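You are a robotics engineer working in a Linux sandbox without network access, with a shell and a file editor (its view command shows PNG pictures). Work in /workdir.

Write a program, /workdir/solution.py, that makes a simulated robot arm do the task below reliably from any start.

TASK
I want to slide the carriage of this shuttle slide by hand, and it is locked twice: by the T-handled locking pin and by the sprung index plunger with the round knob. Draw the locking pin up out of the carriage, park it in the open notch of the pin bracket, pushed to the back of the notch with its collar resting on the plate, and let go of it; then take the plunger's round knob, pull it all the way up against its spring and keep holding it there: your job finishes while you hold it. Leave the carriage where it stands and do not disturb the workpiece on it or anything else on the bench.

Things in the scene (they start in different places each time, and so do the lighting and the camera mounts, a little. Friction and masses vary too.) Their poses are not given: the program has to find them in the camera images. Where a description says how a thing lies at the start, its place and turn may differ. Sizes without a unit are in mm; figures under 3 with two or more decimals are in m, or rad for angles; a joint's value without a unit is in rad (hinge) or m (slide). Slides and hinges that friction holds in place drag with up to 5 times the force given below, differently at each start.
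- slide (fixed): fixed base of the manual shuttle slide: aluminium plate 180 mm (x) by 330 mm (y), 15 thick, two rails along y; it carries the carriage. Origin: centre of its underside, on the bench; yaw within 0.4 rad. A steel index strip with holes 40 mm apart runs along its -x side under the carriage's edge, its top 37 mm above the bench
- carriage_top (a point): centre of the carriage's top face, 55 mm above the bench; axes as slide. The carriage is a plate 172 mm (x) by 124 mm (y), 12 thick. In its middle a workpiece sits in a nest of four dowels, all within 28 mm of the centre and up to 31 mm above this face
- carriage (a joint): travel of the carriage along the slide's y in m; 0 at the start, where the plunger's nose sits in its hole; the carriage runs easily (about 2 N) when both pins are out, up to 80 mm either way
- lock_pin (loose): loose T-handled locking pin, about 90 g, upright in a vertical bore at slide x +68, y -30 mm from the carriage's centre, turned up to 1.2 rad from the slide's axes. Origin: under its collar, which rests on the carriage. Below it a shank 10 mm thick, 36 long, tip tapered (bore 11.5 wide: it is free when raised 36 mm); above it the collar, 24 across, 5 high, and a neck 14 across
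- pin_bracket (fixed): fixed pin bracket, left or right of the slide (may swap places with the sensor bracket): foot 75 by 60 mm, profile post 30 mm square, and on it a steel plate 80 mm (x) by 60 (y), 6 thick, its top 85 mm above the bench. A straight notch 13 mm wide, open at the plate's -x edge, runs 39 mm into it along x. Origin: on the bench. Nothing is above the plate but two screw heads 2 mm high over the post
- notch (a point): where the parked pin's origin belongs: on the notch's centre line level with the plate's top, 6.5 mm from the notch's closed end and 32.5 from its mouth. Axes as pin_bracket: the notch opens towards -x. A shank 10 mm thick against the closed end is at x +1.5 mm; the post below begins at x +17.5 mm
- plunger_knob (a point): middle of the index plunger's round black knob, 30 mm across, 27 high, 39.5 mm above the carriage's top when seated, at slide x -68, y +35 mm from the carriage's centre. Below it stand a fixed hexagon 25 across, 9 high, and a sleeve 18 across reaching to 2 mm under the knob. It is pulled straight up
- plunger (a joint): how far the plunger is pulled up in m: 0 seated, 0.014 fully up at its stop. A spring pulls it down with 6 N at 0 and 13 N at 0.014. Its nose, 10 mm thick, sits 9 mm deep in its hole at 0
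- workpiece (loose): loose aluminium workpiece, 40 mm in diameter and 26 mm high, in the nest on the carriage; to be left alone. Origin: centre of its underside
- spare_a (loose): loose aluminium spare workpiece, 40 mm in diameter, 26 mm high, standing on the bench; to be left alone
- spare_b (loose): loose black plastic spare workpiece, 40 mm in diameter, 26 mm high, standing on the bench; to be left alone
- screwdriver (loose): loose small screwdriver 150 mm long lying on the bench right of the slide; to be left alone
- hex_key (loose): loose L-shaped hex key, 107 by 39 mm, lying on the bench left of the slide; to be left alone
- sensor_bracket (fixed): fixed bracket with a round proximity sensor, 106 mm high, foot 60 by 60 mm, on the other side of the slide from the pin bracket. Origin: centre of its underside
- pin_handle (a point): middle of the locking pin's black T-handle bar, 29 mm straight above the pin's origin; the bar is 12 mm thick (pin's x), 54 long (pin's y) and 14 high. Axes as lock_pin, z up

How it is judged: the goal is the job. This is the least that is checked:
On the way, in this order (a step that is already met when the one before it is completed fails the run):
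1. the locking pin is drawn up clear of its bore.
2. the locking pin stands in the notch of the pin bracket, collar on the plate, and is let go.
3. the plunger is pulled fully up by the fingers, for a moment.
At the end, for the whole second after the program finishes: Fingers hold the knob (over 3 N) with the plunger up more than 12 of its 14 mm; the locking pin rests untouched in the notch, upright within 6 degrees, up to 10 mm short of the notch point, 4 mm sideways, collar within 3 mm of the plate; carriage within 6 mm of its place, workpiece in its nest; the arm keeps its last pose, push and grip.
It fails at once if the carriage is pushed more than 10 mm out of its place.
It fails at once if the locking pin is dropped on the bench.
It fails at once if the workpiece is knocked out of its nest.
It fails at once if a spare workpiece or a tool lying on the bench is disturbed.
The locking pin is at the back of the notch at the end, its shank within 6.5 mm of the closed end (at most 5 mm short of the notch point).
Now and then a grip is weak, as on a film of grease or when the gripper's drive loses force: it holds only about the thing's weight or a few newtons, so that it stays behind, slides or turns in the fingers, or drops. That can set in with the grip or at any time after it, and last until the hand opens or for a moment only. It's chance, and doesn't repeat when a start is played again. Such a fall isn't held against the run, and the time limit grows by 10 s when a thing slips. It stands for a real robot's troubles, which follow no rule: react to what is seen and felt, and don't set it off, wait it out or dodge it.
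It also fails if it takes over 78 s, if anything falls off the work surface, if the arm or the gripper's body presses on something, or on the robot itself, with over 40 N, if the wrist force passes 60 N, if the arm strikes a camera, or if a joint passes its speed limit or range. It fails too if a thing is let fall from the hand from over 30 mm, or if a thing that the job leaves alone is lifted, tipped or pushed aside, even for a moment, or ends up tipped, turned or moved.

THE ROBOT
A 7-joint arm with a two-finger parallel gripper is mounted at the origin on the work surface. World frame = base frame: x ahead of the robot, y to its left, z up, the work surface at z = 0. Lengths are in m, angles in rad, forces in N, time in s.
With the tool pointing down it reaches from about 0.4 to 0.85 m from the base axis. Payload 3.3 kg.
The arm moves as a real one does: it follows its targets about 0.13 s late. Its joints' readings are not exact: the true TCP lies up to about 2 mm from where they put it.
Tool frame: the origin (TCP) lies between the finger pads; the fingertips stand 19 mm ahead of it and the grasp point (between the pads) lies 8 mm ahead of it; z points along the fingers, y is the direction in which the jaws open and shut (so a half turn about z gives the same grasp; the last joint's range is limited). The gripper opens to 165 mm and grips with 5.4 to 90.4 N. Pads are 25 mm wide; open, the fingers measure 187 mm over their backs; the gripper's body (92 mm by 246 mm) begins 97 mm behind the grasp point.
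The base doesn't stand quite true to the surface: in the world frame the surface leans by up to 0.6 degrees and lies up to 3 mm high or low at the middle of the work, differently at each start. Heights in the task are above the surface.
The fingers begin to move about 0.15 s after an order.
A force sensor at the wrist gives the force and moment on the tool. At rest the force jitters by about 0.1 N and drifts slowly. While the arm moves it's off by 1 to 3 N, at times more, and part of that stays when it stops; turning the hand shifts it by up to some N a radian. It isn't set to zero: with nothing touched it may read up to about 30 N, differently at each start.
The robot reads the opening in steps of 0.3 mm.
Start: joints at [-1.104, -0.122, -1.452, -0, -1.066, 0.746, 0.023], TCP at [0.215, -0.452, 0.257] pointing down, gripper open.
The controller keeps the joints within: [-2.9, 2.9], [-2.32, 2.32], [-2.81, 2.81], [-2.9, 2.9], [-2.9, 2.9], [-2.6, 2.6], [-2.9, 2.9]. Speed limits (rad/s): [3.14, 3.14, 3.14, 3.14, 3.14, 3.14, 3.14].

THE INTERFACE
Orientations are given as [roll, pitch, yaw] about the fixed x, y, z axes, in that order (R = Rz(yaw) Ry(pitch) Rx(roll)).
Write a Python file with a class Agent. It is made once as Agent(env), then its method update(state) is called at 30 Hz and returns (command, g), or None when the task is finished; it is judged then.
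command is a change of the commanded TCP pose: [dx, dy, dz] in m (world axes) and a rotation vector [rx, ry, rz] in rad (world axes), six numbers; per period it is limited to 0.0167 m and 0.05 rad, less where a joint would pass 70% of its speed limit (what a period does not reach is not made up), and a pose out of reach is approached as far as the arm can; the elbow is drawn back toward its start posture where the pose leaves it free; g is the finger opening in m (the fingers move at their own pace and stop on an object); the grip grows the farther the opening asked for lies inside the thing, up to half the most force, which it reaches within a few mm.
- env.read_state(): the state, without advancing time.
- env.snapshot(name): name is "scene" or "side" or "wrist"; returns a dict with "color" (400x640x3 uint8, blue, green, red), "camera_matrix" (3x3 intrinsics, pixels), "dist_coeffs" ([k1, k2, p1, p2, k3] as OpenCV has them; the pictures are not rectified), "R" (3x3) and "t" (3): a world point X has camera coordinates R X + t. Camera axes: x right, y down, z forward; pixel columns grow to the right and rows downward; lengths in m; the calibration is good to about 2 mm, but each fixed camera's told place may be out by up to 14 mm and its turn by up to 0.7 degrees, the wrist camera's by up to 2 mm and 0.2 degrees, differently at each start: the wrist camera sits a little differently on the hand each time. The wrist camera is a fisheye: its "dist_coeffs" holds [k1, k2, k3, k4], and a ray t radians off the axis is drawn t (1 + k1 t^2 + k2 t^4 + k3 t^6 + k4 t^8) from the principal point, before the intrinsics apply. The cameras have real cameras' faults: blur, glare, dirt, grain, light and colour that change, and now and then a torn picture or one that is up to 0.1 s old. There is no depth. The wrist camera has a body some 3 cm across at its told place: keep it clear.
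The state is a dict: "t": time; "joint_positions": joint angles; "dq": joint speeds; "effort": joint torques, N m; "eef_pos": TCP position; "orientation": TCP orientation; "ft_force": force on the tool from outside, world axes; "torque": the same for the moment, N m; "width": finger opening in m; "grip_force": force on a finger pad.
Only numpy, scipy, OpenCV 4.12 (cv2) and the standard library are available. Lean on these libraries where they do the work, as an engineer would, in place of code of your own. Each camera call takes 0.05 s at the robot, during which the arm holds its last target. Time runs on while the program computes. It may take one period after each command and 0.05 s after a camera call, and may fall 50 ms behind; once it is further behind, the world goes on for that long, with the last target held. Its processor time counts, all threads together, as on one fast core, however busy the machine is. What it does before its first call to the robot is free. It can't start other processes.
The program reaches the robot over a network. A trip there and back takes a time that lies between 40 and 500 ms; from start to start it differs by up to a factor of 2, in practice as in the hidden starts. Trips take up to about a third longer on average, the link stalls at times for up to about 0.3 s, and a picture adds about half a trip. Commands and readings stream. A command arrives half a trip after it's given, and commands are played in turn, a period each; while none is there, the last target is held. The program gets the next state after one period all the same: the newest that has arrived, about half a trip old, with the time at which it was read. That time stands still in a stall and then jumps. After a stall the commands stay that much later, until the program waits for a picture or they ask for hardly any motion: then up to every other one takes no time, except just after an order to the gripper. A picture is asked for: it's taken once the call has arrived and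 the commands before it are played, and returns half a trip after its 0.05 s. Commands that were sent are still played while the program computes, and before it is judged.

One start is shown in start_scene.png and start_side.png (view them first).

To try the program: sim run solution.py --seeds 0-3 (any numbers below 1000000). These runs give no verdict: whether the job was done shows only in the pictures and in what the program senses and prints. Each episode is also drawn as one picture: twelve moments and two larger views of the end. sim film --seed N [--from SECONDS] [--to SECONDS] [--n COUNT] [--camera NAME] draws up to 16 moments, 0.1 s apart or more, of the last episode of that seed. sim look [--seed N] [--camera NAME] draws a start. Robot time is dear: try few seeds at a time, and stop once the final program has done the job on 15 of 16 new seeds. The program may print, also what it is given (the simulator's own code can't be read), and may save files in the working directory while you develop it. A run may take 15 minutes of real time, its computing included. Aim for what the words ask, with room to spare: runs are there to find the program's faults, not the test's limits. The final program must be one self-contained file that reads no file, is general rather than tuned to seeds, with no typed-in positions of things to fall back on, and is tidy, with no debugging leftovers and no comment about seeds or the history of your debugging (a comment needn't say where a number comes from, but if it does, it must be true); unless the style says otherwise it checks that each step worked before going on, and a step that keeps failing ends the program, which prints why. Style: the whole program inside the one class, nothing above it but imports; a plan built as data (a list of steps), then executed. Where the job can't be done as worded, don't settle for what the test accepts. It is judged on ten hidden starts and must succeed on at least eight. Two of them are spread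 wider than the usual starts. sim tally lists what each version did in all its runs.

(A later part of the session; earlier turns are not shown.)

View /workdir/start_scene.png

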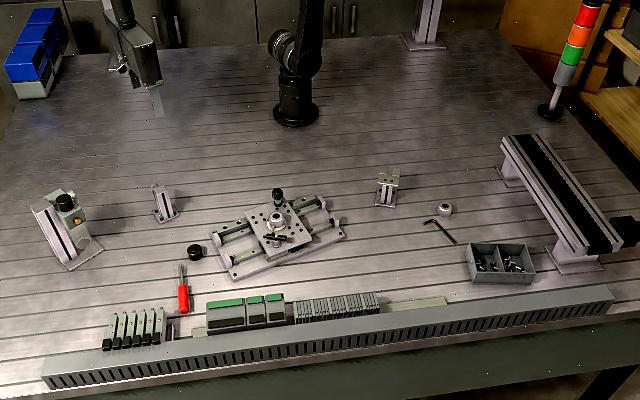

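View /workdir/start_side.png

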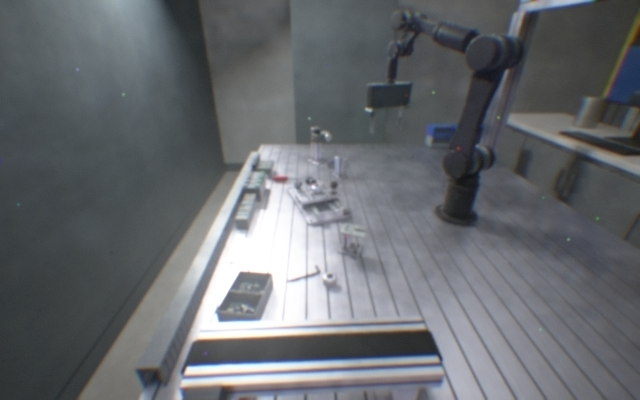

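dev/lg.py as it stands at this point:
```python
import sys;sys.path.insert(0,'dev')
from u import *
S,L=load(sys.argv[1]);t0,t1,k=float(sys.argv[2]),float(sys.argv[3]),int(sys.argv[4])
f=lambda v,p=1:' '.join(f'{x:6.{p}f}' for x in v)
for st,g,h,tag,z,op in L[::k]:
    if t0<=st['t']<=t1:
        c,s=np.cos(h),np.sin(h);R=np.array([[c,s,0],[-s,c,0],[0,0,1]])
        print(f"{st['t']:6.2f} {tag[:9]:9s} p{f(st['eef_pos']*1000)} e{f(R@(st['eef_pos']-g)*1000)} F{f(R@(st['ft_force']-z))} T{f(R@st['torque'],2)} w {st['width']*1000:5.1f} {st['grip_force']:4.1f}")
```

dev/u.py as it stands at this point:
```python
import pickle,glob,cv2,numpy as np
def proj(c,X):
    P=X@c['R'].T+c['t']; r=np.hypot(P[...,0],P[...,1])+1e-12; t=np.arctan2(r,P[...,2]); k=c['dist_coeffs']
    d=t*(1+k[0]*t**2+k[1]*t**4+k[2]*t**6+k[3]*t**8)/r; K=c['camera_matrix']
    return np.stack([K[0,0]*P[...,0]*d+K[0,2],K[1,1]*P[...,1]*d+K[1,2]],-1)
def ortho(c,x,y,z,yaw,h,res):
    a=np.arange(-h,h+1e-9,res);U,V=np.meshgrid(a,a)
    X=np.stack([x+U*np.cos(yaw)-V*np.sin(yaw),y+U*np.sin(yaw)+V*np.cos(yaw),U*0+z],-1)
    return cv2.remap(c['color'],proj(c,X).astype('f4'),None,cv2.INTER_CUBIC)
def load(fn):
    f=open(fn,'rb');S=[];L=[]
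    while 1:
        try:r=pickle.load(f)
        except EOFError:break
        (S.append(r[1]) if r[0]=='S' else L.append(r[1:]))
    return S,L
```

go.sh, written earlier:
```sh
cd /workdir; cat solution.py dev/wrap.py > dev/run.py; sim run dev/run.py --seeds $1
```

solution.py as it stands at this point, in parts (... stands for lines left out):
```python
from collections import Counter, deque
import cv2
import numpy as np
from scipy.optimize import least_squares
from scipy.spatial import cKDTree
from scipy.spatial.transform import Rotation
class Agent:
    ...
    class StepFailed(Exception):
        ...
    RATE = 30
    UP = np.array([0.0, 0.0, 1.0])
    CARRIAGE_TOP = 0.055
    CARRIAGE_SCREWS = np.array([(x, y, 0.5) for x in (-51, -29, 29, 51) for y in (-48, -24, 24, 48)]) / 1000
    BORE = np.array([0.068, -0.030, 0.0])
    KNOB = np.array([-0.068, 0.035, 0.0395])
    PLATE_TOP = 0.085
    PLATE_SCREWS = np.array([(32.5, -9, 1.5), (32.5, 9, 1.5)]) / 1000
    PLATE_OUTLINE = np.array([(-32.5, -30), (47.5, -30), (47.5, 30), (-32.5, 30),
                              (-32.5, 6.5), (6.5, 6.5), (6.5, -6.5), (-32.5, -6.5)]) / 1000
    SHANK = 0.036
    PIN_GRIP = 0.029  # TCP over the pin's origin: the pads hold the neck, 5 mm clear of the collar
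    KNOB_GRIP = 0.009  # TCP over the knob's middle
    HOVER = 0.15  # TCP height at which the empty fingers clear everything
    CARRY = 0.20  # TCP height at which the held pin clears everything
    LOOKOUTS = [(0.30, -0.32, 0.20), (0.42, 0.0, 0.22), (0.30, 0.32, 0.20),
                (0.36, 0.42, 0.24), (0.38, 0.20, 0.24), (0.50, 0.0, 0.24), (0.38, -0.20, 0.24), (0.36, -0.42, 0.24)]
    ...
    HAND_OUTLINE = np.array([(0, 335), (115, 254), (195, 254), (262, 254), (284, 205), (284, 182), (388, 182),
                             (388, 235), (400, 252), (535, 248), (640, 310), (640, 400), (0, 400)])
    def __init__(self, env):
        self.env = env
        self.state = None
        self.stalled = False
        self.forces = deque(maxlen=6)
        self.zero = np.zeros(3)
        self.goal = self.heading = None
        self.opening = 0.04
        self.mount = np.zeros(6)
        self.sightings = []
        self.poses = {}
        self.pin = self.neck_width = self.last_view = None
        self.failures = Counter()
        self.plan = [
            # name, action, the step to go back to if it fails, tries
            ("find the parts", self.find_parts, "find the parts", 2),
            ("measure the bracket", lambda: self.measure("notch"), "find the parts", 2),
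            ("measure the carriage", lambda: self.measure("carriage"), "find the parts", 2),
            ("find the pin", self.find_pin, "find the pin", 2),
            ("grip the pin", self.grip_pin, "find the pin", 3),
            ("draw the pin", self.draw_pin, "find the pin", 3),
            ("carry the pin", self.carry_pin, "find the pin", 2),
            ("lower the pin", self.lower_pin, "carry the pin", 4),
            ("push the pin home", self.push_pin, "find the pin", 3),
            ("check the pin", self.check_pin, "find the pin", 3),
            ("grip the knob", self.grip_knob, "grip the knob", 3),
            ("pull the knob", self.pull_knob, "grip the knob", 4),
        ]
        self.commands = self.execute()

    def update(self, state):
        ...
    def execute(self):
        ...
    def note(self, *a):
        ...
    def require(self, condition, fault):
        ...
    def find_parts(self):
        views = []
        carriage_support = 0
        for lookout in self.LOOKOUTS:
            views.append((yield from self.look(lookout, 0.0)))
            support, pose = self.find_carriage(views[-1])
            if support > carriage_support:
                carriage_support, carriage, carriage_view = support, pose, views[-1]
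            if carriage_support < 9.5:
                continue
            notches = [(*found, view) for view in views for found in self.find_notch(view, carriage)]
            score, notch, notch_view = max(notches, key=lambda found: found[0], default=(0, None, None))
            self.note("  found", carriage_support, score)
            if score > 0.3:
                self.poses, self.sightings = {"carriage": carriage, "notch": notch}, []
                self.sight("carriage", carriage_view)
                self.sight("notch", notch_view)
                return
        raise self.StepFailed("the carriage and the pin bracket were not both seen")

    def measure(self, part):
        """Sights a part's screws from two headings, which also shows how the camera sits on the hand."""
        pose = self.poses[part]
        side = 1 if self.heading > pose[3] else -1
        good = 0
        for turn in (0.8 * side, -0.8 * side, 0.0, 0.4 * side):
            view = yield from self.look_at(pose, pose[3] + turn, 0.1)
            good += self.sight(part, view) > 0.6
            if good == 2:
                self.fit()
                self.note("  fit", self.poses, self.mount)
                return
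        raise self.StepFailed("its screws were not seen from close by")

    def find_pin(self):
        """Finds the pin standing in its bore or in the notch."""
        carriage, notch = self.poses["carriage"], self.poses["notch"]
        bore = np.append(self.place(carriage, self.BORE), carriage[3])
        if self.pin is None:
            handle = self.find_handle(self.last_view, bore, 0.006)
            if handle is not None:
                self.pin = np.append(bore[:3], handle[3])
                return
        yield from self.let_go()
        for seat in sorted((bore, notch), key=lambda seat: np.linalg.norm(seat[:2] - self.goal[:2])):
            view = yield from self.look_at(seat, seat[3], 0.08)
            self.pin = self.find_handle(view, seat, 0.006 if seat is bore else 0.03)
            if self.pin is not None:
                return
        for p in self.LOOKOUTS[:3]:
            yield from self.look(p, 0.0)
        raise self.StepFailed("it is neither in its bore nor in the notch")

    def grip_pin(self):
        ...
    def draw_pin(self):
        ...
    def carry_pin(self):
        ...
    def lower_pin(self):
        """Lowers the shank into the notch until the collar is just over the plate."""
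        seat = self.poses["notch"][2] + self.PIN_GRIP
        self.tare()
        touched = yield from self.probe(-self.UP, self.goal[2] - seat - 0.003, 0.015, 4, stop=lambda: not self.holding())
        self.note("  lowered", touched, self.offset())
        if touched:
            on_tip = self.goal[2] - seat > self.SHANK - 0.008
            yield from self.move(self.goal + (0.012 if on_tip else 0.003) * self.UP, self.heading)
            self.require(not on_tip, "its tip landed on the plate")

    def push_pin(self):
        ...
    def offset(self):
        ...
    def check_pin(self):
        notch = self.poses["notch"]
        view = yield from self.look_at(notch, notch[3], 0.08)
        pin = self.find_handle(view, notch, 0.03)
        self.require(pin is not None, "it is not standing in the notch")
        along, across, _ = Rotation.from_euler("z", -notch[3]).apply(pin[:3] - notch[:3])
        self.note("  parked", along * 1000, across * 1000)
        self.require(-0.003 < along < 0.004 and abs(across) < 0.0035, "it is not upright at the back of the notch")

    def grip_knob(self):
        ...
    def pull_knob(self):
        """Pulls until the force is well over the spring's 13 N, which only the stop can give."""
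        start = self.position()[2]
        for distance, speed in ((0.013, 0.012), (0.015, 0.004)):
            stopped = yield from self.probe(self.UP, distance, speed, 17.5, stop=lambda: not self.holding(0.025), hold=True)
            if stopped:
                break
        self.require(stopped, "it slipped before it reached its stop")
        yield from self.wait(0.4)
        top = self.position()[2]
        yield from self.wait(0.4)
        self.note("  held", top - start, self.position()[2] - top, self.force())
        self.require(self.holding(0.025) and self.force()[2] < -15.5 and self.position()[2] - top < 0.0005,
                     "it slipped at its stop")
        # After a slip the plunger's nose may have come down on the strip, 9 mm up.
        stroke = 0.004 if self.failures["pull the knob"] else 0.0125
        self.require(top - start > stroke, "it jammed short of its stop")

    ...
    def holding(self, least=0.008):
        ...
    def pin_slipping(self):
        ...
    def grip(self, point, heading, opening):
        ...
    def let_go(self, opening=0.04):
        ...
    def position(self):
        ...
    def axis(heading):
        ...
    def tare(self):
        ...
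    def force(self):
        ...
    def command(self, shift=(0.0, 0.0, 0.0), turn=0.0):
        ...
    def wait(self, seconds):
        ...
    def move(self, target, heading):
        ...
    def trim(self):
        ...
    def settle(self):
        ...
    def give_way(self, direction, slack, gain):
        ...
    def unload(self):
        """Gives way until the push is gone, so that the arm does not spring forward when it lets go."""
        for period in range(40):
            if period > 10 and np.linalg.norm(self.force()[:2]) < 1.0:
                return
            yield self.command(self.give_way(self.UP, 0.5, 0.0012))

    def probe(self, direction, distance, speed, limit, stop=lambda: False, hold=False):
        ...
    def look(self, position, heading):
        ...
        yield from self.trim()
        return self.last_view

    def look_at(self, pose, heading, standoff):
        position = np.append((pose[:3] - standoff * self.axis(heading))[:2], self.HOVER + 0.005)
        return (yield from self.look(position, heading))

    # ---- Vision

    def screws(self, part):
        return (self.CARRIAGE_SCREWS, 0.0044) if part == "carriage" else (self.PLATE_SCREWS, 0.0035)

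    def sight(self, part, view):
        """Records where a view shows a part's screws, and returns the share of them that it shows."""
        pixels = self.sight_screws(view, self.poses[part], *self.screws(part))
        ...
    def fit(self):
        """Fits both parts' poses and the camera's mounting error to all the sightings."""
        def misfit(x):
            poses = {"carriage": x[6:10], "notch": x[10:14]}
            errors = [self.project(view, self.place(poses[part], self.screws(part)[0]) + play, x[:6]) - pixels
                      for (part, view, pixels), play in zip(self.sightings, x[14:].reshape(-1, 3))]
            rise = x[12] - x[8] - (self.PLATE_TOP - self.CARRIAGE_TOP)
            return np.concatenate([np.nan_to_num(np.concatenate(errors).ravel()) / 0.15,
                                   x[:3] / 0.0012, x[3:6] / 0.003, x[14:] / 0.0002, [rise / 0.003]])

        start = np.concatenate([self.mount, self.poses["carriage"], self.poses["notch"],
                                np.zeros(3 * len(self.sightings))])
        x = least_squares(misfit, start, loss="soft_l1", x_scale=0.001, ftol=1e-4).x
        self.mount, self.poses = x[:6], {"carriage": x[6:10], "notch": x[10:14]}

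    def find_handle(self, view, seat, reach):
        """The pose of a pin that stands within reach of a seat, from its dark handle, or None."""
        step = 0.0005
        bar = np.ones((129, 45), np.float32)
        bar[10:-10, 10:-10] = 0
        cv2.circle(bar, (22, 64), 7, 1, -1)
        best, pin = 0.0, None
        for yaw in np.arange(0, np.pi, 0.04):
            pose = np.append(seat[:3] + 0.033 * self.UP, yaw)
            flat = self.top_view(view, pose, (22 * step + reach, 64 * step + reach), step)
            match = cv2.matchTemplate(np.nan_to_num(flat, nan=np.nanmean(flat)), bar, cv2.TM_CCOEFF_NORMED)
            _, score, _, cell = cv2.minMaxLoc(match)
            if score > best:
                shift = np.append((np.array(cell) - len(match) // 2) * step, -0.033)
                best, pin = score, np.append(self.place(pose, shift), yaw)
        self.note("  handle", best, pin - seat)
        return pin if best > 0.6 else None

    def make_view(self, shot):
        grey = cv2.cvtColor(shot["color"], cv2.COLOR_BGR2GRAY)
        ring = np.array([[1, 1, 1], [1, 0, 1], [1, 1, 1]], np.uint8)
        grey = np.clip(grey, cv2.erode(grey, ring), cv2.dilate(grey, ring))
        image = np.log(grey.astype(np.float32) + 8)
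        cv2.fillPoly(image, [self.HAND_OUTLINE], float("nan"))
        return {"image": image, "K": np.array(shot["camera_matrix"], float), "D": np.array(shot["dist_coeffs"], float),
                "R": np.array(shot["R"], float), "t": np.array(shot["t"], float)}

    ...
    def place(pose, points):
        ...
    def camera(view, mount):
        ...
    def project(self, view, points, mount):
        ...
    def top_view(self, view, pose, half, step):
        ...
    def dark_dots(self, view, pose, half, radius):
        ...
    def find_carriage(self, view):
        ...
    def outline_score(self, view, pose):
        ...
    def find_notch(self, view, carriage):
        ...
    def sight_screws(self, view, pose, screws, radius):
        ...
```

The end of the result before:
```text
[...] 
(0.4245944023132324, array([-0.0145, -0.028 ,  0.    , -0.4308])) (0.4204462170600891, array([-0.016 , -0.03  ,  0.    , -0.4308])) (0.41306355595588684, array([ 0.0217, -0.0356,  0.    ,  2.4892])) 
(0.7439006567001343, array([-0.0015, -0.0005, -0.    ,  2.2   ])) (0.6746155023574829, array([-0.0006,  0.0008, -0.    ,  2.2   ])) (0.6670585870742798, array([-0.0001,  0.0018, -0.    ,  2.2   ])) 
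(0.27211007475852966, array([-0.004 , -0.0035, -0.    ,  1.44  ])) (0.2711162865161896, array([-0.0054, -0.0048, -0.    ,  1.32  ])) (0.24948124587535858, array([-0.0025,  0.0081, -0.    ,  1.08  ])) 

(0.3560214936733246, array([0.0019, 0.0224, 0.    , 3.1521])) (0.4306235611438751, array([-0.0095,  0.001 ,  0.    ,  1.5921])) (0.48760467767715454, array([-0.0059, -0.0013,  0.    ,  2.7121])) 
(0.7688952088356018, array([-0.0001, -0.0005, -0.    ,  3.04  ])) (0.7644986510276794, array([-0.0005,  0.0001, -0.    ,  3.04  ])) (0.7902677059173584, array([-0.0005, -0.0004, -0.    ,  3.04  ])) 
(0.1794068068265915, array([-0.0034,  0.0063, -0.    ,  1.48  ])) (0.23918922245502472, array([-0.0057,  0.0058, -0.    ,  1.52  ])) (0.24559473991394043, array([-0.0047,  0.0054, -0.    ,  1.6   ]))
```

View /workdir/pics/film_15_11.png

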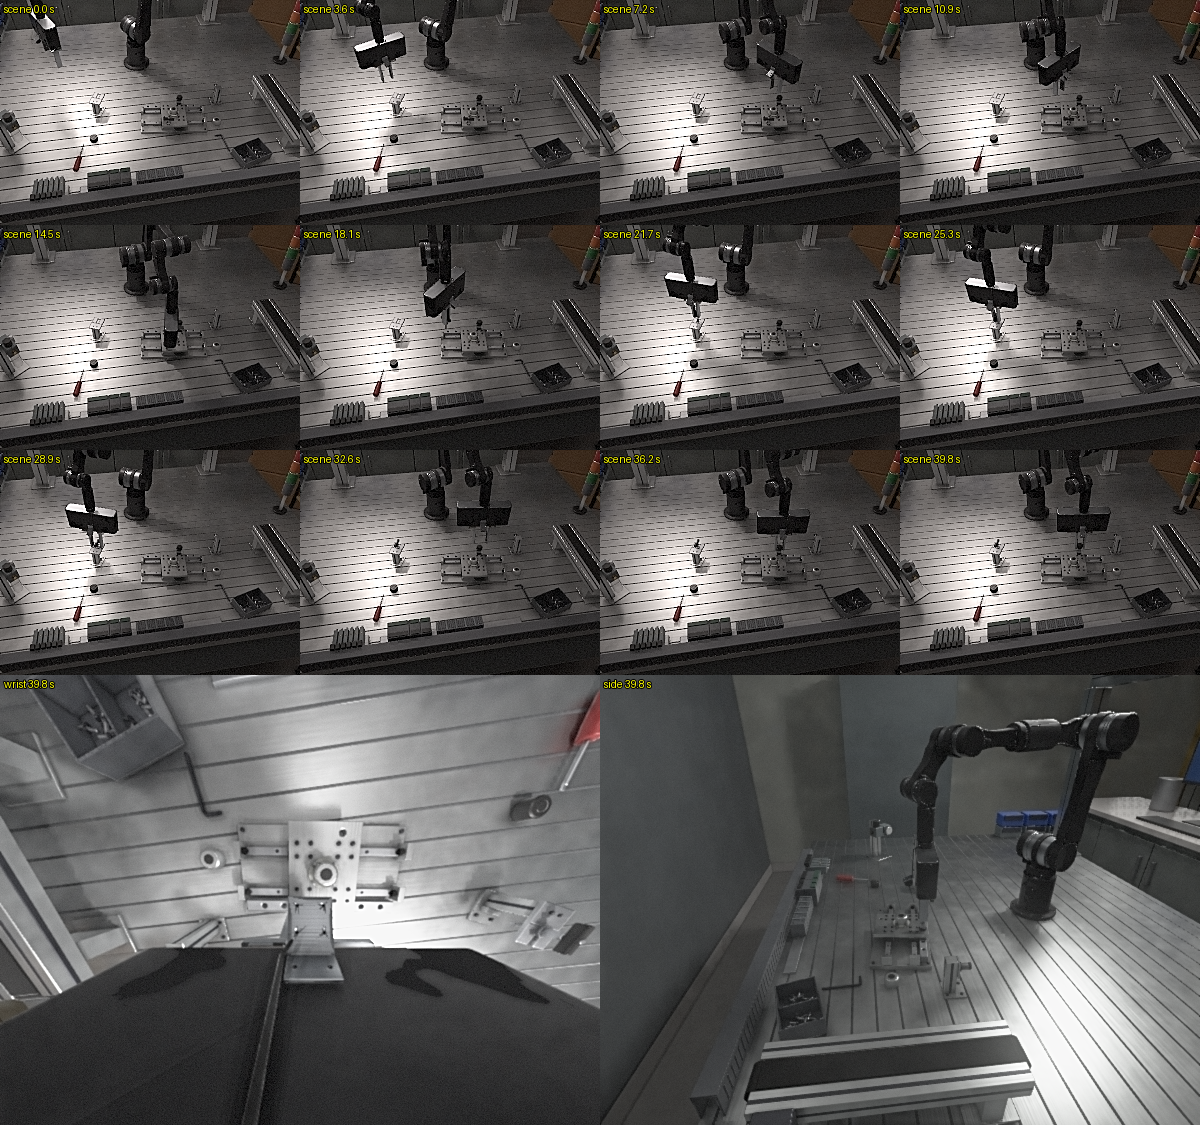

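```bash
cd /workdir; cat > dev/ed1.py <<'E'
s=open('solution.py').read()
def rep(a,b):
    global s
    assert s.count(a)==1,(s.count(a),a)
    s=s.replace(a,b)
rep('''            ("find the pin", self.find_pin''','''            ("fit their poses", self.fit, "find the parts", 2),
            ("find the pin", self.find_pin''')
rep('''carriage_support, carriage, carriage_view = support, pose, views[-1]''','''carriage_support, carriage = support, pose''')
rep('''                self.sight("carriage", carriage_view)\n''','')
rep('''                self.fit()
                self.note("  fit", self.poses, self.mount)
''','')
rep('''        x = least_squares(misfit, start, loss="soft_l1", x_scale=0.001, ftol=1e-4).x
        self.mount, self.poses = x[:6], {"carriage": x[6:10], "notch": x[10:14]}
''','''        result = least_squares(misfit, start, loss="soft_l1", x_scale=0.001, ftol=1e-4)
        x = result.x
        self.note("  fit", x[:14], np.abs(x[14:]).max(), np.percentile(np.abs(result.fun), 75))
        self.require(np.abs(x[14:]).max() < 0.002 and np.percentile(np.abs(result.fun), 75) < 4, "the views disagree")
        self.mount, self.poses = x[:6], {"carriage": x[6:10], "notch": x[10:14]}
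        yield self.command()
''')
rep('''self.find_handle(self.last_view, bore, 0.006)''','''self.find_handle(self.last_view, bore, 0.005)''')
rep('''            view = yield from self.look_at(seat, seat[3], 0.08)
            self.pin = self.find_handle(view, seat, 0.006 if seat is bore else 0.03)
''','''            self.pin = yield from self.look_for_pin(seat, 0.005 if seat is bore else 0.03)
''')
rep('''        view = yield from self.look_at(notch, notch[3], 0.08)
        pin = self.find_handle(view, notch, 0.03)
''','''        pin = yield from self.look_for_pin(notch, 0.03)
''')
rep('''    # ---- Vision
''','''    def look_for_pin(self, seat, reach):
        """Looks from one side, from where the raised handle cannot be mistaken for the dark notch."""
        aside = self.place(seat, np.array([0, -np.copysign(0.055, seat[1]), 0]))
        view = yield from self.look_at(aside, seat[3], 0.08)
        return self.find_handle(view, seat, reach)

    # ---- Vision
''')
a=s.index('    def find_handle');b=s.index('    def make_view')
s=s[:a]+'''    def find_handle(self, view, seat, reach):
        """The pose of a pin that stands on a seat's x axis, within reach of the seat, or None."""
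        step, height = 0.0005, 0.031
        bar = np.ones((129, 45), np.float32)
        bar[10:-10, 10:-10] = 0
        cv2.circle(bar, (22, 64), 7, 1, -1)
        cells = round(reach / step) + 4
        shifts = np.stack(np.meshgrid(*[np.arange(-cells, cells + 1) * step] * 2, [0.0]), axis=-1).reshape(-1, 3)
        best, pin = 0.0, None
        for turn in np.arange(0, np.pi, 0.04):
            pose = seat + (0, 0, height, turn)
            flat = self.top_view(view, pose, ((22 + cells) * step, (64 + cells) * step), step)
            match = cv2.matchTemplate(np.nan_to_num(flat, nan=np.nanmean(flat)), bar, cv2.TM_CCOEFF_NORMED).ravel()
            match[np.abs(shifts @ (np.sin(turn), np.cos(turn), 0)) > 0.004] = 0
            if match.max() > best:
                best = match.max()
                pin = np.append(self.place(pose, shifts[match.argmax()]) - height * self.UP, pose[3])
        self.note("  handle", best, pin - seat)
        return pin if best > 0.5 else None

'''+s[b:]
rep("((0.013, 0.012), (0.015, 0.004))","((0.009, 0.01), (0.018, 0.003))")
rep("self.goal[2] - seat - 0.003, 0.015","self.goal[2] - seat - 0.004, 0.015")
rep('''np.linalg.norm(self.force()[:2]) < 1.0:
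                return
            yield self.command(self.give_way(self.UP, 0.5, 0.0012))
''','''np.linalg.norm(self.force()[:2]) < 1.0:
                break
            yield self.command(self.give_way(self.UP, 0.5, 0.0012))
        yield self.command((self.position() - self.goal) * (0.5, 0.5, 0))
''')
open('solution.py','w').write(s)
E
python3 dev/ed1.py; bash dev/go.sh 14-21 | grep -v -e settle -e drawn -e 'grip the' -e 'lower the'
```

```text
seed 14: ran (43.41 s, 0.68 s of it while the program computed)
  peaks (forces smoothed over 0.04 s; joint_speed as a share of its limit): {'wrist_N': 40.41, 'joint_speed': 0.51}
  printed:
    data/r_222900101.pkl
    2.0   found 14.2298 0.2009
    4.0   found 14.2298 0.2009
    6.1   found 14.2298 0.3212
    14.7   fit [ 0.0002  0.0003  0.0001 -0.0003 -0.0014  0.0013  0.4945 -0.0177  0.0563  0.1187  0.3619  0.2913  0.0837  0.4431] 0.0002 0.6743
    14.7   handle 0.7049 [ 0.0004 -0.0003 -0.      0.84  ]
    19.0   gripped 0.0129 45.2012 [-0.1822  0.0393  1.2576]
    26.5   lowered False [-7.0833  0.2573 37.121 ]
    29.4   pushed True [ 1.9811  0.1029 32.5624]
    30.3   unloaded [-0.4887 -0.2733 -0.226 ] [ 1.1987  0.3988 33.3724]
    31.5   seated True [ 0.0949  0.3476 29.1739]
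    33.8   handle 0.776 [0.0003 0.0018 0.     1.56  ]
    33.8   parked 1.0161 1.4891
    38.0   gripped 0.0288 45.1873 [-0.0936 -1.6136  0.5443]
    42.0   held 0.0143 0.0001 [  2.1531   0.4648 -36.4066]
    The pin is parked and the plunger is held up.
seed 15: ran (40.33 s, 0.47 s of it while the program computed)
  peaks (forces smoothed over 0.04 s; joint_speed as a share of its limit): {'wrist_N': 40.3, 'joint_speed': 0.59}
  printed:
    data/r_222900500.pkl
    2.0   found 12.9599 0.4558
    10.8   fit [-0.0026 -0.0002 -0.      0.0004 -0.0005  0.0029  0.5353  0.0842  0.0554  0.343   0.4238 -0.2625  0.0815  0.1658] 0.0002 0.9702
    10.8   handle 0.6503 [-0.0002 -0.0005  0.      0.8   ]
    15.4   gripped 0.0126 45.1999 [-0.1044  0.1535  1.2739]
    23.0   lowered False [-7.0489 -0.6699 36.766 ]
    26.0   pushed True [ 2.6474 -1.3214 32.6439]
    27.0   unloaded [-0.6802 -0.1346 -0.0297] [ 1.7945 -0.3985 33.1499]
    28.1   seated True [ 0.6561 -1.0354 29.7478]
    30.4   handle 0.5633 [ 0.0013 -0.0013  0.      1.6   ]
    30.4   parked 1.0434 -1.4702
    34.9   gripped 0.0288 45.2025 [ 0.2491 -0.5087  0.6236]
    38.9   held 0.0143 0.0001 [  1.8795  -0.1014 -34.5066]
    The pin is parked and the plunger is held up.
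seed 16: ran (40.18 s, 0.38 s of it while the program computed)
  peaks (forces smoothed over 0.04 s; joint_speed as a share of its limit): {'wrist_N': 40.39, 'joint_speed': 0.59}
  printed:
    data/r_222900844.pkl
    2.0   found 13.0505 0.4402
    10.6   fit [-0.0009  0.0002  0.     -0.0018  0.0007  0.0008  0.5646 -0.1095  0.0607 -0.1283  0.443  -0.4413  0.0915  0.4754] 0.0002 0.6217
    10.7   handle 0.7259 [ 0.0003 -0.0004  0.      0.84  ]
    14.9   gripped 0.0126 45.1998 [-0.4476  0.1743  1.7572]
    22.5   lowered False [-6.6223  0.3229 37.0087]
    25.3   pushed True [ 2.2095  1.3623 33.0259]
    26.5   unloaded [-0.1474 -0.283  -0.0124] [ 1.391   0.2092 33.2636]
    27.6   seated True [ 0.7482  0.6407 29.7635]
    29.9   handle 0.6834 [0.0009 0.0004 0.     1.56  ]
    29.9   parked 0.9999 -0.0108
    34.6   gripped 0.0288 45.1998 [-0.688  -1.7644  1.2674]
    38.7   held 0.0143 0.0001 [  2.9299  -0.1029 -31.7995]
    The pin is parked and the plunger is held up.
seed 17: ran (45.37 s, 0.59 s of it while the program computed)
  peaks (forces smoothed over 0.04 s; joint_speed as a share of its limit): {'wrist_N': 35.34, 'joint_speed': 0.49}
  printed:
    data/r_222900469.pkl
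    2.0   found 12.4728 0.1886
    4.2   found 14.543 0.4529
    13.9   fit [-0.0004 -0.0011 -0.0002  0.0024 -0.0028  0.0093  0.5656 -0.1131  0.0582 -0.104   0.3894  0.2673  0.0886 -0.4588] 0.0002 0.9388
    14.0   handle 0.8268 [-0.0004 -0.0006  0.      0.28  ]
    19.8   gripped 0.0126 45.2019 [0.0173 0.2331 1.0166]
    27.7   lowered False [-6.6818 -0.6467 37.4539]
    30.7   pushed True [ 2.9128 -1.5262 32.8644]
    31.6   unloaded [-0.71    0.233  -0.0331] [ 1.9498  0.0364 33.4725]
    32.5   seated True [ 1.2248 -0.5808 31.0109]
    34.9   handle 0.7718 [ 0.0013 -0.0007  0.      1.56  ]
    34.9   parked 1.4999 -0.0162
    39.9   gripped 0.0288 45.1439 [0.0764 2.4046 1.3327]
    43.9   held 0.0143 0.0001 [  3.312   -4.0165 -34.9902]
    The pin is parked and the plunger is held up.
seed 18: ran (46.53 s, 0.38 s of it while the program computed)
  peaks (forces smoothed over 0.04 s; joint_speed as a share of its limit): {'wrist_N': 40.5, 'joint_speed': 0.5}
  printed:
    data/r_222962798.pkl
    2.0   found 12.9407 0.0291
    4.2   found 13.3984 0.0291
    6.3   found 13.3984 0.3814
    15.6   fit [-0.0004  0.0008  0.0002  0.0008 -0.0001  0.007   0.5325  0.0944  0.0596  0.1834  0.4203  0.4492  0.0898 -0.0035] 0.0001 0.757
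    15.6   handle 0.8636 [ 0.0004 -0.0006  0.      1.16  ]
    20.4   gripped 0.0126 45.2008 [-0.2071  0.0284  0.8189]
    28.3   lowered False [-7.5207  0.28   37.8277]
    31.7   pushed True [ 2.9939  0.9498 32.8123]
    32.5   unloaded [-0.3055  0.1365  0.0284] [ 2.0412  0.6984 33.4071]
    33.9   seated True [ 0.5189  0.5233 28.0354]
    36.3   handle 0.8146 [0.0005 0.001  0.     1.56  ]
    36.3   parked 0.5108 0.9945
    41.0   gripped 0.0288 45.1973 [ 0.1331 -1.2634  0.825 ]
    45.0   held 0.0143 0.0001 [  1.6719   0.1399 -36.1729]
    The pin is parked and the plunger is held up.
seed 19: ran (48.72 s, 0.7 s of it while the program computed)
  peaks (forces smoothed over 0.04 s; joint_speed as a share of its limit): {'wrist_N': 40.26, 'joint_speed': 0.69}
  printed:
    data/r_222963134.pkl
    2.0   found 15.4617 0.0289
    3.9   found 15.4617 0.0289
    5.9   found 15.4617 0.2832
    7.4   found 15.4617 0.2832
    9.1   found 15.4617 0.4157
    17.8   fit [-0.0004 -0.     -0.      0.002  -0.0052  0.0081  0.4697  0.0466  0.0562 -0.3523  0.3415  0.3237  0.0847  0.1223] 0.0001 0.6167
    17.8   handle 0.6608 [-0.0005  0.0001  0.      0.08  ]
    24.3   gripped 0.0126 45.2005 [-0.0964  0.1347  1.0027]
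    31.9   lowered False [-7.0934 -0.2492 36.5867]
    35.0   pushed True [ 2.7903 -1.3008 32.7183]
    35.8   unloaded [-0.4301 -0.1889  0.0075] [ 1.9535  0.4624 33.624 ]
    36.5   seated True [ 1.2394 -0.1458 31.2503]
    38.9   handle 0.747 [0.0003 0.0011 0.     1.6   ]
    38.9   parked 0.4706 1.0142
    43.4   gripped 0.0288 45.2165 [ 0.0071 -1.0259  0.9168]
    47.3   held 0.0143 0.0001 [  2.63    -1.2892 -34.6806]
    The pin is parked and the plunger is held up.
seed 20: ran (40.85 s, 0.48 s of it while the program computed)
  peaks (forces smoothed over 0.04 s; joint_speed as a share of its limit): {'wrist_N': 40.6, 'joint_speed': 0.5}
  printed:
    data/r_222968312.pkl
    2.0   found 14.0549 0.4279
    10.8   fit [-0.0006  0.      0.      0.0014 -0.0006  0.0016  0.5546  0.0293  0.0575  0.0137  0.4616 -0.3116  0.0882  0.304 ] 0.0002 0.5327
    10.9   handle 0.8184 [ 0.0005 -0.0002  0.      1.16  ]
    15.5   gripped 0.0129 45.2 [ 0.067  -0.1162  1.2902]
    22.9   lowered False [-6.9467  0.1713 36.9282]
    25.8   pushed True [ 2.1698  1.1365 32.5956]
    26.9   unloaded [-0.7934 -0.2346 -0.0373] [ 1.433   0.36   33.1022]
    28.0   seated True [ 0.2883  0.5662 29.0765]
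    30.4   handle 0.7544 [0.0005 0.0001 0.     1.56  ]
    30.4   parked 0.5 -0.0054
    35.3   gripped 0.0288 45.1865 [ 0.2723 -2.3783  0.4582]
    39.4   held 0.0143 0.0001 [  0.421    2.1112 -33.0196]
    The pin is parked and the plunger is held up.
seed 21: ran (41.32 s, 0.44 s of it while the program computed)
  peaks (forces smoothed over 0.04 s; joint_speed as a share of its limit): {'wrist_N': 36.33, 'joint_speed': 0.58}
  printed:
    data/r_222969285.pkl
    2.0   found 15.4154 0.4605
    11.0   fit [-0.0006 -0.0008 -0.0002  0.002   0.0005  0.003   0.583   0.0877  0.0577 -0.3322  0.4201 -0.2573  0.0881  0.201 ] 0.0002 0.7047
    11.1   handle 0.6432 [ 0.0005  0.0002 -0.      2.24  ]
    16.5   gripped 0.0126 45.1975 [-0.1043  0.0252  0.7202]
    23.9   lowered False [-6.5514  0.3523 37.1376]
    26.7   pushed True [ 2.3289  0.7648 32.761 ]
    27.7   unloaded [-0.4439 -0.1622 -0.393 ] [ 1.7101 -0.1532 33.4973]
    28.5   seated True [ 0.7992  0.3098 31.5982]
    30.8   handle 0.682 [ 0.0011 -0.0003  0.      1.56  ]
    30.8   parked 0.9945 -0.5108
    35.9   gripped 0.0288 45.2001 [-1.1894 -0.4463  2.0847]
    39.9   held 0.0143 0.0001 [  5.0095  -1.2699 -35.6788]
    The pin is parked and the plunger is held up.
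8 run
```

```bash
cd /workdir; python3 dev/lg.py data/r_222900101.pkl 38 44 2
cat > dev/t5.py <<'E'
import sys,time;sys.path[:0]=['dev','.']
from u import *
R=[];Q=[]
for f in sys.argv[1:]:
    S,L=load(f);R.append(cv2.resize(S[-1]['color'][40:200,200:440],None,fx=2,fy=2,interpolation=cv2.INTER_CUBIC))
    Q.append([c for c in S if c['name']=='find the parts'][-1]['color'][:320,80:560])
cv2.imwrite('m.png',np.vstack([np.hstack(R),np.hstack(Q)]))
E
python3 dev/t5.py data/r_222900101.pkl data/r_222900500.pkl data/r_222962798.pkl data/r_222963134.pkl
```

View /workdir/m.png

```text
 38.06 pull the  p 422.9    8.9  104.8 e  -0.0   -0.1   -1.0 F  -0.2   -1.6    0.7 T -0.29   0.15   0.21 w  28.8 45.2
 38.12 pull the  p 422.9    8.9  104.8 e  -0.0   -0.1   -1.7 F  -0.0   -1.7    1.1 T -0.29   0.16   0.21 w  28.8 45.2
 38.19 pull the  p 422.9    8.9  104.8 e  -0.0   -0.1   -2.4 F  -0.1   -1.6    1.3 T -0.29   0.14   0.21 w  28.8 45.2
 38.26 pull the  p 422.9    8.9  104.8 e  -0.0   -0.1   -3.0 F  -0.1   -1.7    0.9 T -0.28   0.15   0.23 w  28.8 45.2
 38.33 pull the  p 422.9    8.9  104.8 e  -0.0   -0.1   -3.7 F   0.1   -1.8    1.1 T -0.30   0.13   0.20 w  28.8 45.2
 38.39 pull the  p 422.8    8.9  104.8 e  -0.0   -0.1   -4.4 F   0.8   -1.9    0.3 T -0.32  -0.08   0.21 w  28.8 45.2
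 38.45 pull the  p 422.8    8.9  104.8 e  -0.1   -0.1   -5.0 F   1.7   -1.8   -1.0 T -0.33  -0.30   0.19 w  28.8 45.2
 38.52 pull the  p 422.8    8.9  104.9 e  -0.1   -0.0   -5.6 F   2.8   -2.0   -6.5 T -0.40  -0.58   0.19 w  28.8 45.1
 38.59 pull the  p 422.8    8.9  105.4 e  -0.2   -0.0   -5.8 F   3.1   -1.8   -7.1 T -0.38  -0.61   0.21 w  28.8 45.1
 38.66 pull the  p 422.8    8.9  106.3 e  -0.2    0.0   -5.6 F   3.0   -2.3   -7.1 T -0.37  -0.65   0.21 w  28.8 45.1
 38.72 pull the  p 422.8    8.9  107.1 e  -0.3    0.0   -5.4 F   3.6   -2.1   -7.4 T -0.39  -0.69   0.22 w  28.8 45.1
 38.77 pull the  p 422.8    8.9  108.1 e  -0.3    0.1   -5.1 F   3.3   -2.1   -8.6 T -0.42  -0.69   0.20 w  28.8 45.1
 38.85 pull the  p 422.8    8.9  109.2 e  -0.3    0.1   -4.6 F   3.2   -2.1   -8.9 T -0.44  -0.71   0.21 w  28.8 45.1
 38.92 pull the  p 422.7    8.9  110.2 e  -0.4    0.2   -3.8 F   3.1   -1.9   -9.4 T -0.46  -0.70   0.21 w  28.8 45.1
 38.99 pull the  p 422.7    8.9  111.2 e  -0.4    0.2   -3.0 F   3.2   -2.9  -10.0 T -0.47  -0.71   0.22 w  28.8 45.1
 39.06 pull the  p 422.7    8.9  112.0 e  -0.5    0.2   -2.4 F   3.5   -3.2  -10.5 T -0.48  -0.73   0.20 w  28.8 45.1
 39.12 pull the  p 422.7    8.9  112.7 e  -0.5    0.3   -1.9 F   3.2   -2.9  -10.9 T -0.52  -0.68   0.20 w  28.8 45.1
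 39.19 pull the  p 422.7    8.9  113.2 e  -0.6    0.3   -1.6 F   2.8   -2.6  -10.8 T -0.51  -0.69   0.20 w  28.8 45.1
 39.26 pull the  p 422.7    8.9  113.6 e  -0.6    0.3   -1.4 F   3.0   -2.5  -11.3 T -0.52  -0.65   0.21 w  28.8 45.1
 39.33 pull the  p 422.7    8.9  113.9 e  -0.6    0.4   -1.4 F   3.3   -2.6  -11.0 T -0.54  -0.64   0.21 w  28.8 45.1
 39.39 pull the  p 422.7    8.9  114.1 e  -0.7    0.4   -1.3 F   2.7   -2.8  -11.3 T -0.55  -0.61   0.21 w  28.8 45.1
 39.46 pull the  p 422.8    8.9  114.3 e  -0.7    0.5   -1.3 F   2.9   -2.6  -11.3 T -0.52  -0.58   0.22 w  28.8 45.1
 39.52 pull the  p 422.8    8.9  114.6 e  -0.7    0.5   -1.3 F   2.7   -2.5  -11.4 T -0.49  -0.54   0.20 w  28.8 45.1
 39.59 pull the  p 422.8    8.9  114.8 e  -0.8    0.5   -1.2 F   2.8   -2.2  -11.8 T -0.44  -0.53   0.21 w  28.8 45.1
 39.66 pull the  p 422.8    8.9  115.0 e  -0.8    0.5   -1.2 F   2.4   -2.1  -11.7 T -0.40  -0.49   0.21 w  28.8 45.0
 39.73 pull the  p 422.8    8.9  115.2 e  -0.8    0.5   -1.2 F   2.3   -2.1  -11.7 T -0.37  -0.44   0.21 w  28.8 45.0
 39.79 pull the  p 422.8    8.9  115.4 e  -0.8    0.5   -1.2 F   2.3   -2.0  -11.9 T -0.31  -0.42   0.23 w  28.8 45.0
 39.86 pull the  p 422.8    8.9  115.6 e  -0.8    0.5   -1.2 F   1.9   -1.8  -12.1 T -0.28  -0.37   0.21 w  28.8 45.0
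 39.92 pull the  p 422.8    8.9  115.8 e  -0.8    0.5   -1.2 F   1.5   -1.2  -12.4 T -0.23  -0.32   0.22 w  28.8 45.0
 39.98 pull the  p 422.8    8.9  116.0 e  -0.8    0.5   -1.3 F   1.4   -1.1  -12.2 T -0.18  -0.28   0.21 w  28.8 45.0
 40.06 pull the  p 422.8    8.9  116.2 e  -0.8    0.5   -1.2 F   1.4   -0.8  -12.5 T -0.14  -0.25   0.22 w  28.8 45.0
 40.12 pull the  p 422.8    8.9  116.4 e  -0.8    0.5   -1.3 F   1.1   -0.7  -12.7 T -0.07  -0.21   0.20 w  28.8 45.0
 40.19 pull the  p 422.8    8.8  116.5 e  -0.8    0.5   -1.3 F   1.2   -0.7  -12.6 T -0.04  -0.17   0.20 w  28.8 45.0
 40.26 pull the  p 422.8    8.8  116.7 e  -0.8    0.5   -1.3 F   0.8   -0.2  -12.5 T -0.00  -0.15   0.20 w  28.8 45.0
 40.33 pull the  p 422.8    8.8  117.0 e  -0.8    0.5   -1.3 F   0.8   -0.1  -13.0 T -0.01  -0.10   0.21 w  28.8 45.0
 40.38 pull the  p 422.8    8.8  117.1 e  -0.8    0.5   -1.3 F   0.4   -0.2  -13.1 T  0.04  -0.06   0.21 w  28.8 45.0
 40.46 pull the  p 422.8    8.8  117.4 e  -0.8    0.5   -1.2 F   0.5    0.1  -13.0 T  0.08  -0.02   0.21 w  28.8 45.0
 40.52 pull the  p 422.8    8.8  117.6 e  -0.8    0.5   -1.2 F  -0.1    0.3  -13.3 T  0.10   0.02   0.21 w  28.8 45.0
 40.59 pull the  p 422.9    8.8  117.8 e  -0.8    0.5   -1.2 F  -0.1    0.2  -13.1 T  0.12   0.06   0.20 w  28.8 45.0
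 40.66 pull the  p 422.9    8.8  118.0 e  -0.8    0.5   -1.2 F  -0.3    0.2  -13.2 T  0.13   0.10   0.23 w  28.8 45.0
 40.73 pull the  p 422.9    8.8  118.2 e  -0.8    0.5   -1.2 F  -0.2    0.0  -13.4 T  0.14   0.11   0.20 w  28.8 45.0
 40.79 pull the  p 422.9    8.8  118.4 e  -0.8    0.5   -1.2 F   0.0    0.3  -13.5 T  0.14   0.12   0.22 w  28.8 45.0
 40.85 pull the  p 422.9    8.8  118.6 e  -0.8    0.5   -1.2 F  -0.3    0.2  -13.7 T  0.13   0.13   0.20 w  28.8 45.0
 40.92 pull the  p 422.9    8.8  118.8 e  -0.8    0.5   -1.2 F  -0.0    0.7  -13.5 T  0.12   0.11   0.22 w  28.8 45.0
 40.99 pull the  p 422.9    8.8  119.0 e  -0.8    0.5   -1.3 F  -0.1    0.1  -15.3 T  0.13   0.11   0.22 w  28.8 45.0
 41.06 pull the  p 422.9    8.8  119.0 e  -0.8    0.5   -1.5 F  -0.1    0.4  -16.4 T  0.12   0.11   0.22 w  28.8 45.0
 41.12 pull the  p 422.9    8.8  119.0 e  -0.8    0.5   -1.6 F  -0.1    0.5  -17.6 T  0.14   0.10   0.20 w  28.8 45.0
 41.19 pull the  p 422.9    8.8  119.0 e  -0.8    0.5   -1.6 F   0.1    0.5  -19.1 T  0.14   0.10   0.21 w  28.8 45.0
 41.26 pull the  p 422.9    8.8  119.0 e  -0.8    0.5   -1.6 F   0.0    0.4  -20.7 T  0.13   0.11   0.19 w  28.8 44.9
 41.33 pull the  p 422.9    8.8  119.0 e  -0.8    0.5   -1.6 F   0.4    0.4  -22.8 T  0.13   0.04   0.20 w  28.8 44.9
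 41.39 pull the  p 422.9    8.8  119.1 e  -0.8    0.5   -1.6 F   0.4    0.3  -24.8 T  0.12  -0.06   0.20 w  28.8 44.9
 41.46 pull the  p 422.9    8.8  119.1 e  -0.8    0.5   -1.5 F   0.9    0.3  -26.4 T  0.14  -0.12   0.21 w  28.8 44.9
 41.52 pull the  p 422.8    8.8  119.1 e  -0.8    0.5   -1.5 F   1.1    0.2  -27.9 T  0.12  -0.19   0.21 w  28.8 44.9
 41.59 pull the  p 422.9    8.8  119.1 e  -0.8    0.5   -1.5 F   1.2    0.2  -29.1 T  0.13  -0.23   0.21 w  28.8 44.8
 41.64 pull the  p 422.8    8.8  119.1 e  -0.8    0.5   -1.5 F   1.3    0.1  -30.2 T  0.12  -0.26   0.20 w  28.8 44.8
 41.72 pull the  p 422.8    8.8  119.1 e  -0.8    0.5   -1.5 F   1.8    0.3  -32.1 T  0.12  -0.33   0.21 w  28.8 44.8
 41.78 pull the  p 422.8    8.8  119.2 e  -0.8    0.5   -1.5 F   1.7    0.2  -33.2 T  0.13  -0.36   0.20 w  28.8 44.8
 41.85 pull the  p 422.8    8.8  119.2 e  -0.8    0.5   -1.4 F   1.8    0.0  -34.5 T  0.11  -0.40   0.21 w  28.8 44.8
 41.92 pull the  p 422.8    8.8  119.2 e  -0.8    0.5   -1.4 F   2.0    0.3  -36.0 T  0.10  -0.45   0.21 w  28.8 44.8
```

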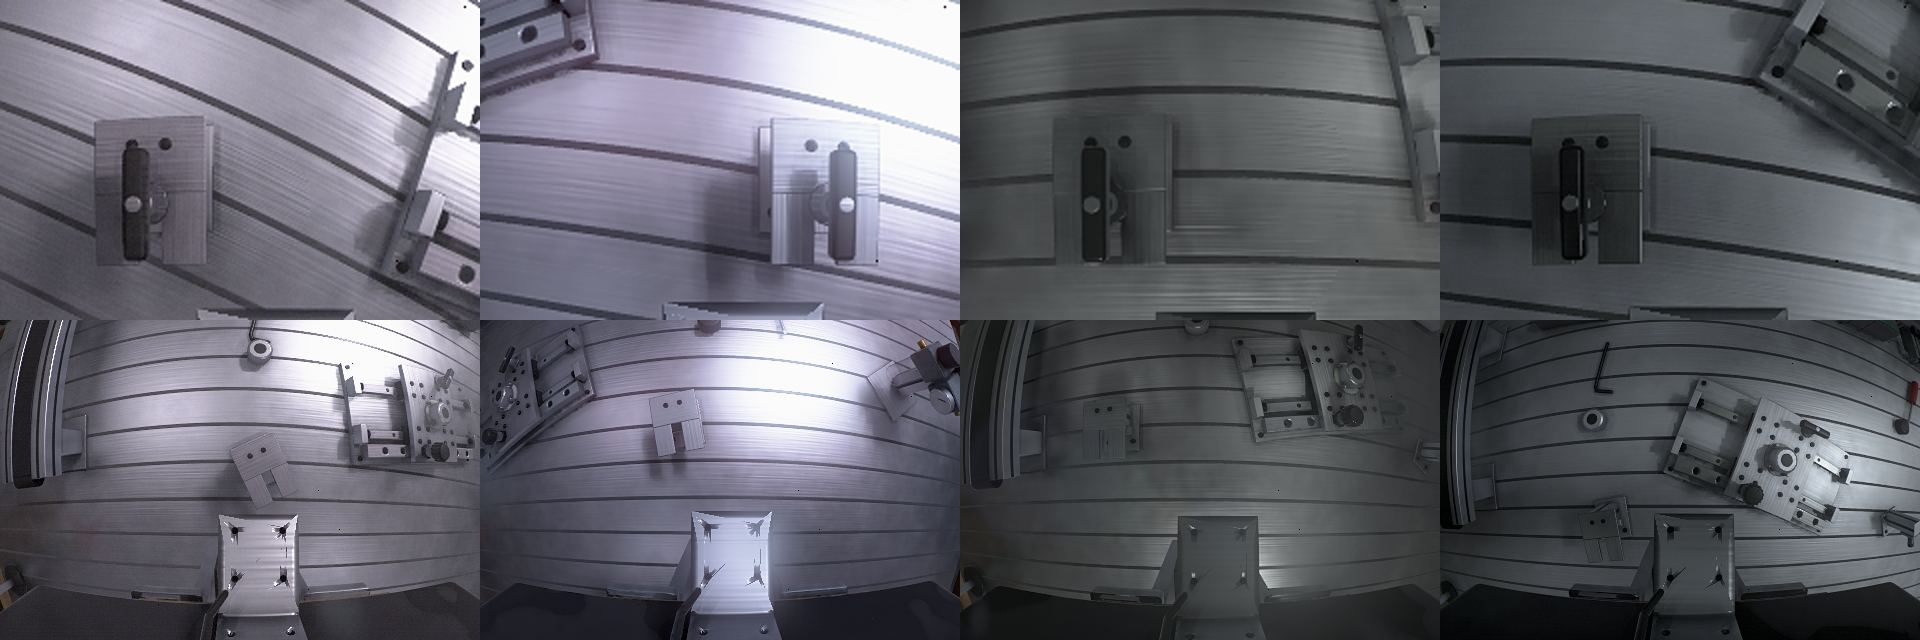

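```bash
cd /workdir; cat > dev/t6.py <<'E'
import sys,time;sys.path[:0]=['dev','.']
from u import *
from solution import *
np.set_printoptions(precision=2,suppress=True,linewidth=200)
def fh(self,view,seat,reach,mode):
        step, height = 0.0005, 0.031
        bar = np.ones((129, 45), np.float32)
        bar[10:-10, 10:-10] = 0
        cv2.circle(bar, (22, 64), 7, 1, -1)
        def edges(im,soft):
            im=cv2.GaussianBlur(im,(0,0),1.5)
            g=np.nan_to_num(np.dstack([cv2.Sobel(im,cv2.CV_32F,*d,scale=.125) for d in((1,0),(0,1))]))
            return g/(np.linalg.norm(g,axis=2,keepdims=True)+soft)
        if mode:
            T=edges(bar,10.);T/=np.linalg.norm(T,axis=2).sum()
        cells = round(reach / step) + 4
        shifts = np.stack(np.meshgrid(*[np.arange(-cells, cells + 1) * step] * 2, [0.0]), axis=-1).reshape(-1, 3)
        best, pin = 0.0, None
        for turn in np.arange(0, np.pi, 0.04):
            pose = seat + (0, 0, height, turn)
            flat = self.top_view(view, pose, ((22 + cells) * step, (64 + cells) * step), step)
            if mode: match=cv2.matchTemplate(edges(flat,mode),T,cv2.TM_CCORR).ravel()
            else: match = cv2.matchTemplate(np.nan_to_num(flat, nan=np.nanmean(flat)), bar, cv2.TM_CCOEFF_NORMED).ravel()
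            match[np.abs(shifts @ (np.sin(turn), np.cos(turn), 0)) > 0.004] = 0
            if match.max() > best:
                best = match.max()
                pin = np.append(self.place(pose, shifts[match.argmax()]) - height * self.UP, pose[3])
        return best,(pin-seat)[[0,1,3]]*[1000,1000,1]
res={}
for f in sorted(glob.glob('data/r_2229*')):
    S,L=load(f);a=Agent(None);V=[(c['name'],a.make_view(c)) for c in S]
    vn=[v for n,v in V if n=='measure the bracket'];vc=[v for n,v in V if n=='measure the carriage'];vs=[v for n,v in V if n=='find the parts']
    c=a.find_carriage(vc[0])[1];n=a.find_notch(vn[0],c)[0][1];a.poses={'carriage':c,'notch':n}
    for v in vn+vs[-1:]:a.sight('notch',v)
    for v in vc:a.sight('carriage',v)
    list(zip([0],[0]));a.goal=np.zeros(3);a.heading=0;list(a.fit());c=a.poses['carriage'];n=a.poses['notch']
    b=np.append(a.place(c,a.BORE),c[3]);nb=np.append(a.place(c,a.BORE*[1,-1,1]),c[3])
    print(f,[round(float(a.outline_score(v,n)),2) for v in vn])
    for m in(0,.01,.02):
        for k,(v,s,r) in dict(bore0=(vc[0],b,.005),bore1=(vc[1],b,.005),notch=(V[-1][1],n,.03),negb=(vc[1],nb,.005),negn=(vs[-1],n,.03),negn2=(vn[0],n,.03)).items():
            sc,p=fh(a,v,s,r,m);res.setdefault((m,k),[]).append(sc)
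            if k in('notch','bore1'):print('   ',m,k,p,end='')
        print()
for k,v in res.items():print(k,np.array(v))
E
python3 dev/t6.py
```

```text
data/r_222900101.pkl [0.43, 0.45]
    0 bore1 [ 0.41 -0.29  0.84]    0 notch [0.28 1.78 1.56]
    0.01 bore1 [ 0.82 -0.57  0.84]    0.01 notch [0.28 1.78 1.56]
    0.02 bore1 [ 0.82 -0.57  0.84]    0.02 notch [0.28 1.78 1.56]
data/r_222900469.pkl [0.54, 0.69]
    0 bore1 [-0.4  -0.58  0.28]    0 notch [ 1.34 -0.68  1.56]
    0.01 bore1 [ 0.09 -0.49  0.28]    0.01 notch [0.67 0.22 1.56]
    0.02 bore1 [ 0.09 -0.49  0.28]    0.02 notch [ 1.12 -0.01  1.56]
data/r_222900500.pkl [0.41, 0.45]
    0 bore1 [-0.21 -0.45  0.8 ]    0 notch [ 0.78 -1.37  1.6 ]
    0.01 bore1 [ 0.7  -0.87  0.8 ]    0.01 notch [ 1.22 -1.33  1.56]
    0.02 bore1 [ 0.7  -0.87  0.8 ]    0.02 notch [ 1.22 -1.33  1.56]
data/r_222900844.pkl [0.49, 0.53]
    0 bore1 [ 0.33 -0.38  0.84]    0 notch [0.89 0.45 1.56]
    0.01 bore1 [ 0.33 -0.38  0.84]    0.01 notch [ 0.68 -0.2   1.6 ]
    0.02 bore1 [ 0.33 -0.38  0.84]    0.02 notch [0.45 0.22 1.56]
data/r_222962798.pkl [0.58, 0.45]
    0 bore1 [ 0.37 -0.6   1.16]    0 notch [0.51 0.99 1.56]
    0.01 bore1 [ 0.97 -0.23  1.16]    0.01 notch [-0.49  1.01  1.56]
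    0.02 bore1 [ 0.49 -0.11  1.16]    0.02 notch [-0.49  1.01  1.56]
data/r_222963134.pkl [0.55, 0.58]
    0 bore1 [-0.48  0.13  0.08]    0 notch [0.34 1.06 1.6 ]
    0.01 bore1 [-0.27 -0.96  0.08]    0.01 notch [-0.15  0.99  1.6 ]
    0.02 bore1 [-0.27 -0.96  0.08]    0.02 notch [-0.15  0.99  1.6 ]
data/r_222968312.pkl [0.48, 0.62]
    0 bore1 [ 0.46 -0.19  1.16]    0 notch [0.48 0.14 1.56]
    0.01 bore1 [ 0.27 -0.65  1.16]    0.01 notch [-0.48 -0.14  1.56]
    0.02 bore1 [ 0.27 -0.65  1.16]    0.02 notch [-0.48 -0.14  1.56]
data/r_222969285.pkl [0.47, 0.5]
    0 bore1 [0.47 0.17 2.24]    0 notch [ 1.08 -0.3   1.56]
    0.01 bore1 [0.47 0.17 2.24]    0.01 notch [ 1.08 -0.3   1.56]
    0.02 bore1 [0.47 0.17 2.24]    0.02 notch [ 1.08 -0.3   1.56]
(0, 'bore0') [0.67 0.86 0.8  0.73 0.86 0.7  0.85 0.59]
(0, 'bore1') [0.71 0.83 0.65 0.73 0.86 0.66 0.82 0.64]
(0, 'notch') [0.78 0.77 0.56 0.68 0.81 0.75 0.75 0.68]
(0, 'negb') [0.23 0.37 0.24 0.23 0.29 0.26 0.19 0.17]
(0, 'negn') [0.51 0.4  0.62 0.3  0.29 0.36 0.36 0.49]
(0, 'negn2') [0.5  0.35 0.35 0.32 0.43 0.39 0.3  0.7 ]
(0.01, 'bore0') [0.77 0.85 0.81 0.77 0.83 0.8  0.88 0.8 ]
(0.01, 'bore1') [0.77 0.84 0.76 0.73 0.82 0.81 0.85 0.78]
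(0.01, 'notch') [0.78 0.82 0.72 0.79 0.77 0.76 0.85 0.78]
(0.01, 'negb') [0.23 0.38 0.24 0.17 0.24 0.21 0.19 0.22]
(0.01, 'negn') [0.39 0.44 0.49 0.23 0.23 0.4  0.35 0.46]
(0.01, 'negn2') [0.44 0.34 0.42 0.31 0.32 0.41 0.38 0.63]
(0.02, 'bore0') [0.71 0.79 0.75 0.7  0.76 0.74 0.83 0.74]
(0.02, 'bore1') [0.72 0.78 0.68 0.67 0.75 0.74 0.8  0.73]
(0.02, 'notch') [0.71 0.77 0.63 0.72 0.7  0.7  0.8  0.73]
(0.02, 'negb') [0.18 0.33 0.21 0.13 0.18 0.16 0.16 0.18]
(0.02, 'negn') [0.33 0.39 0.43 0.2  0.18 0.35 0.27 0.41]
(0.02, 'negn2') [0.37 0.3  0.35 0.24 0.28 0.35 0.33 0.56]
```

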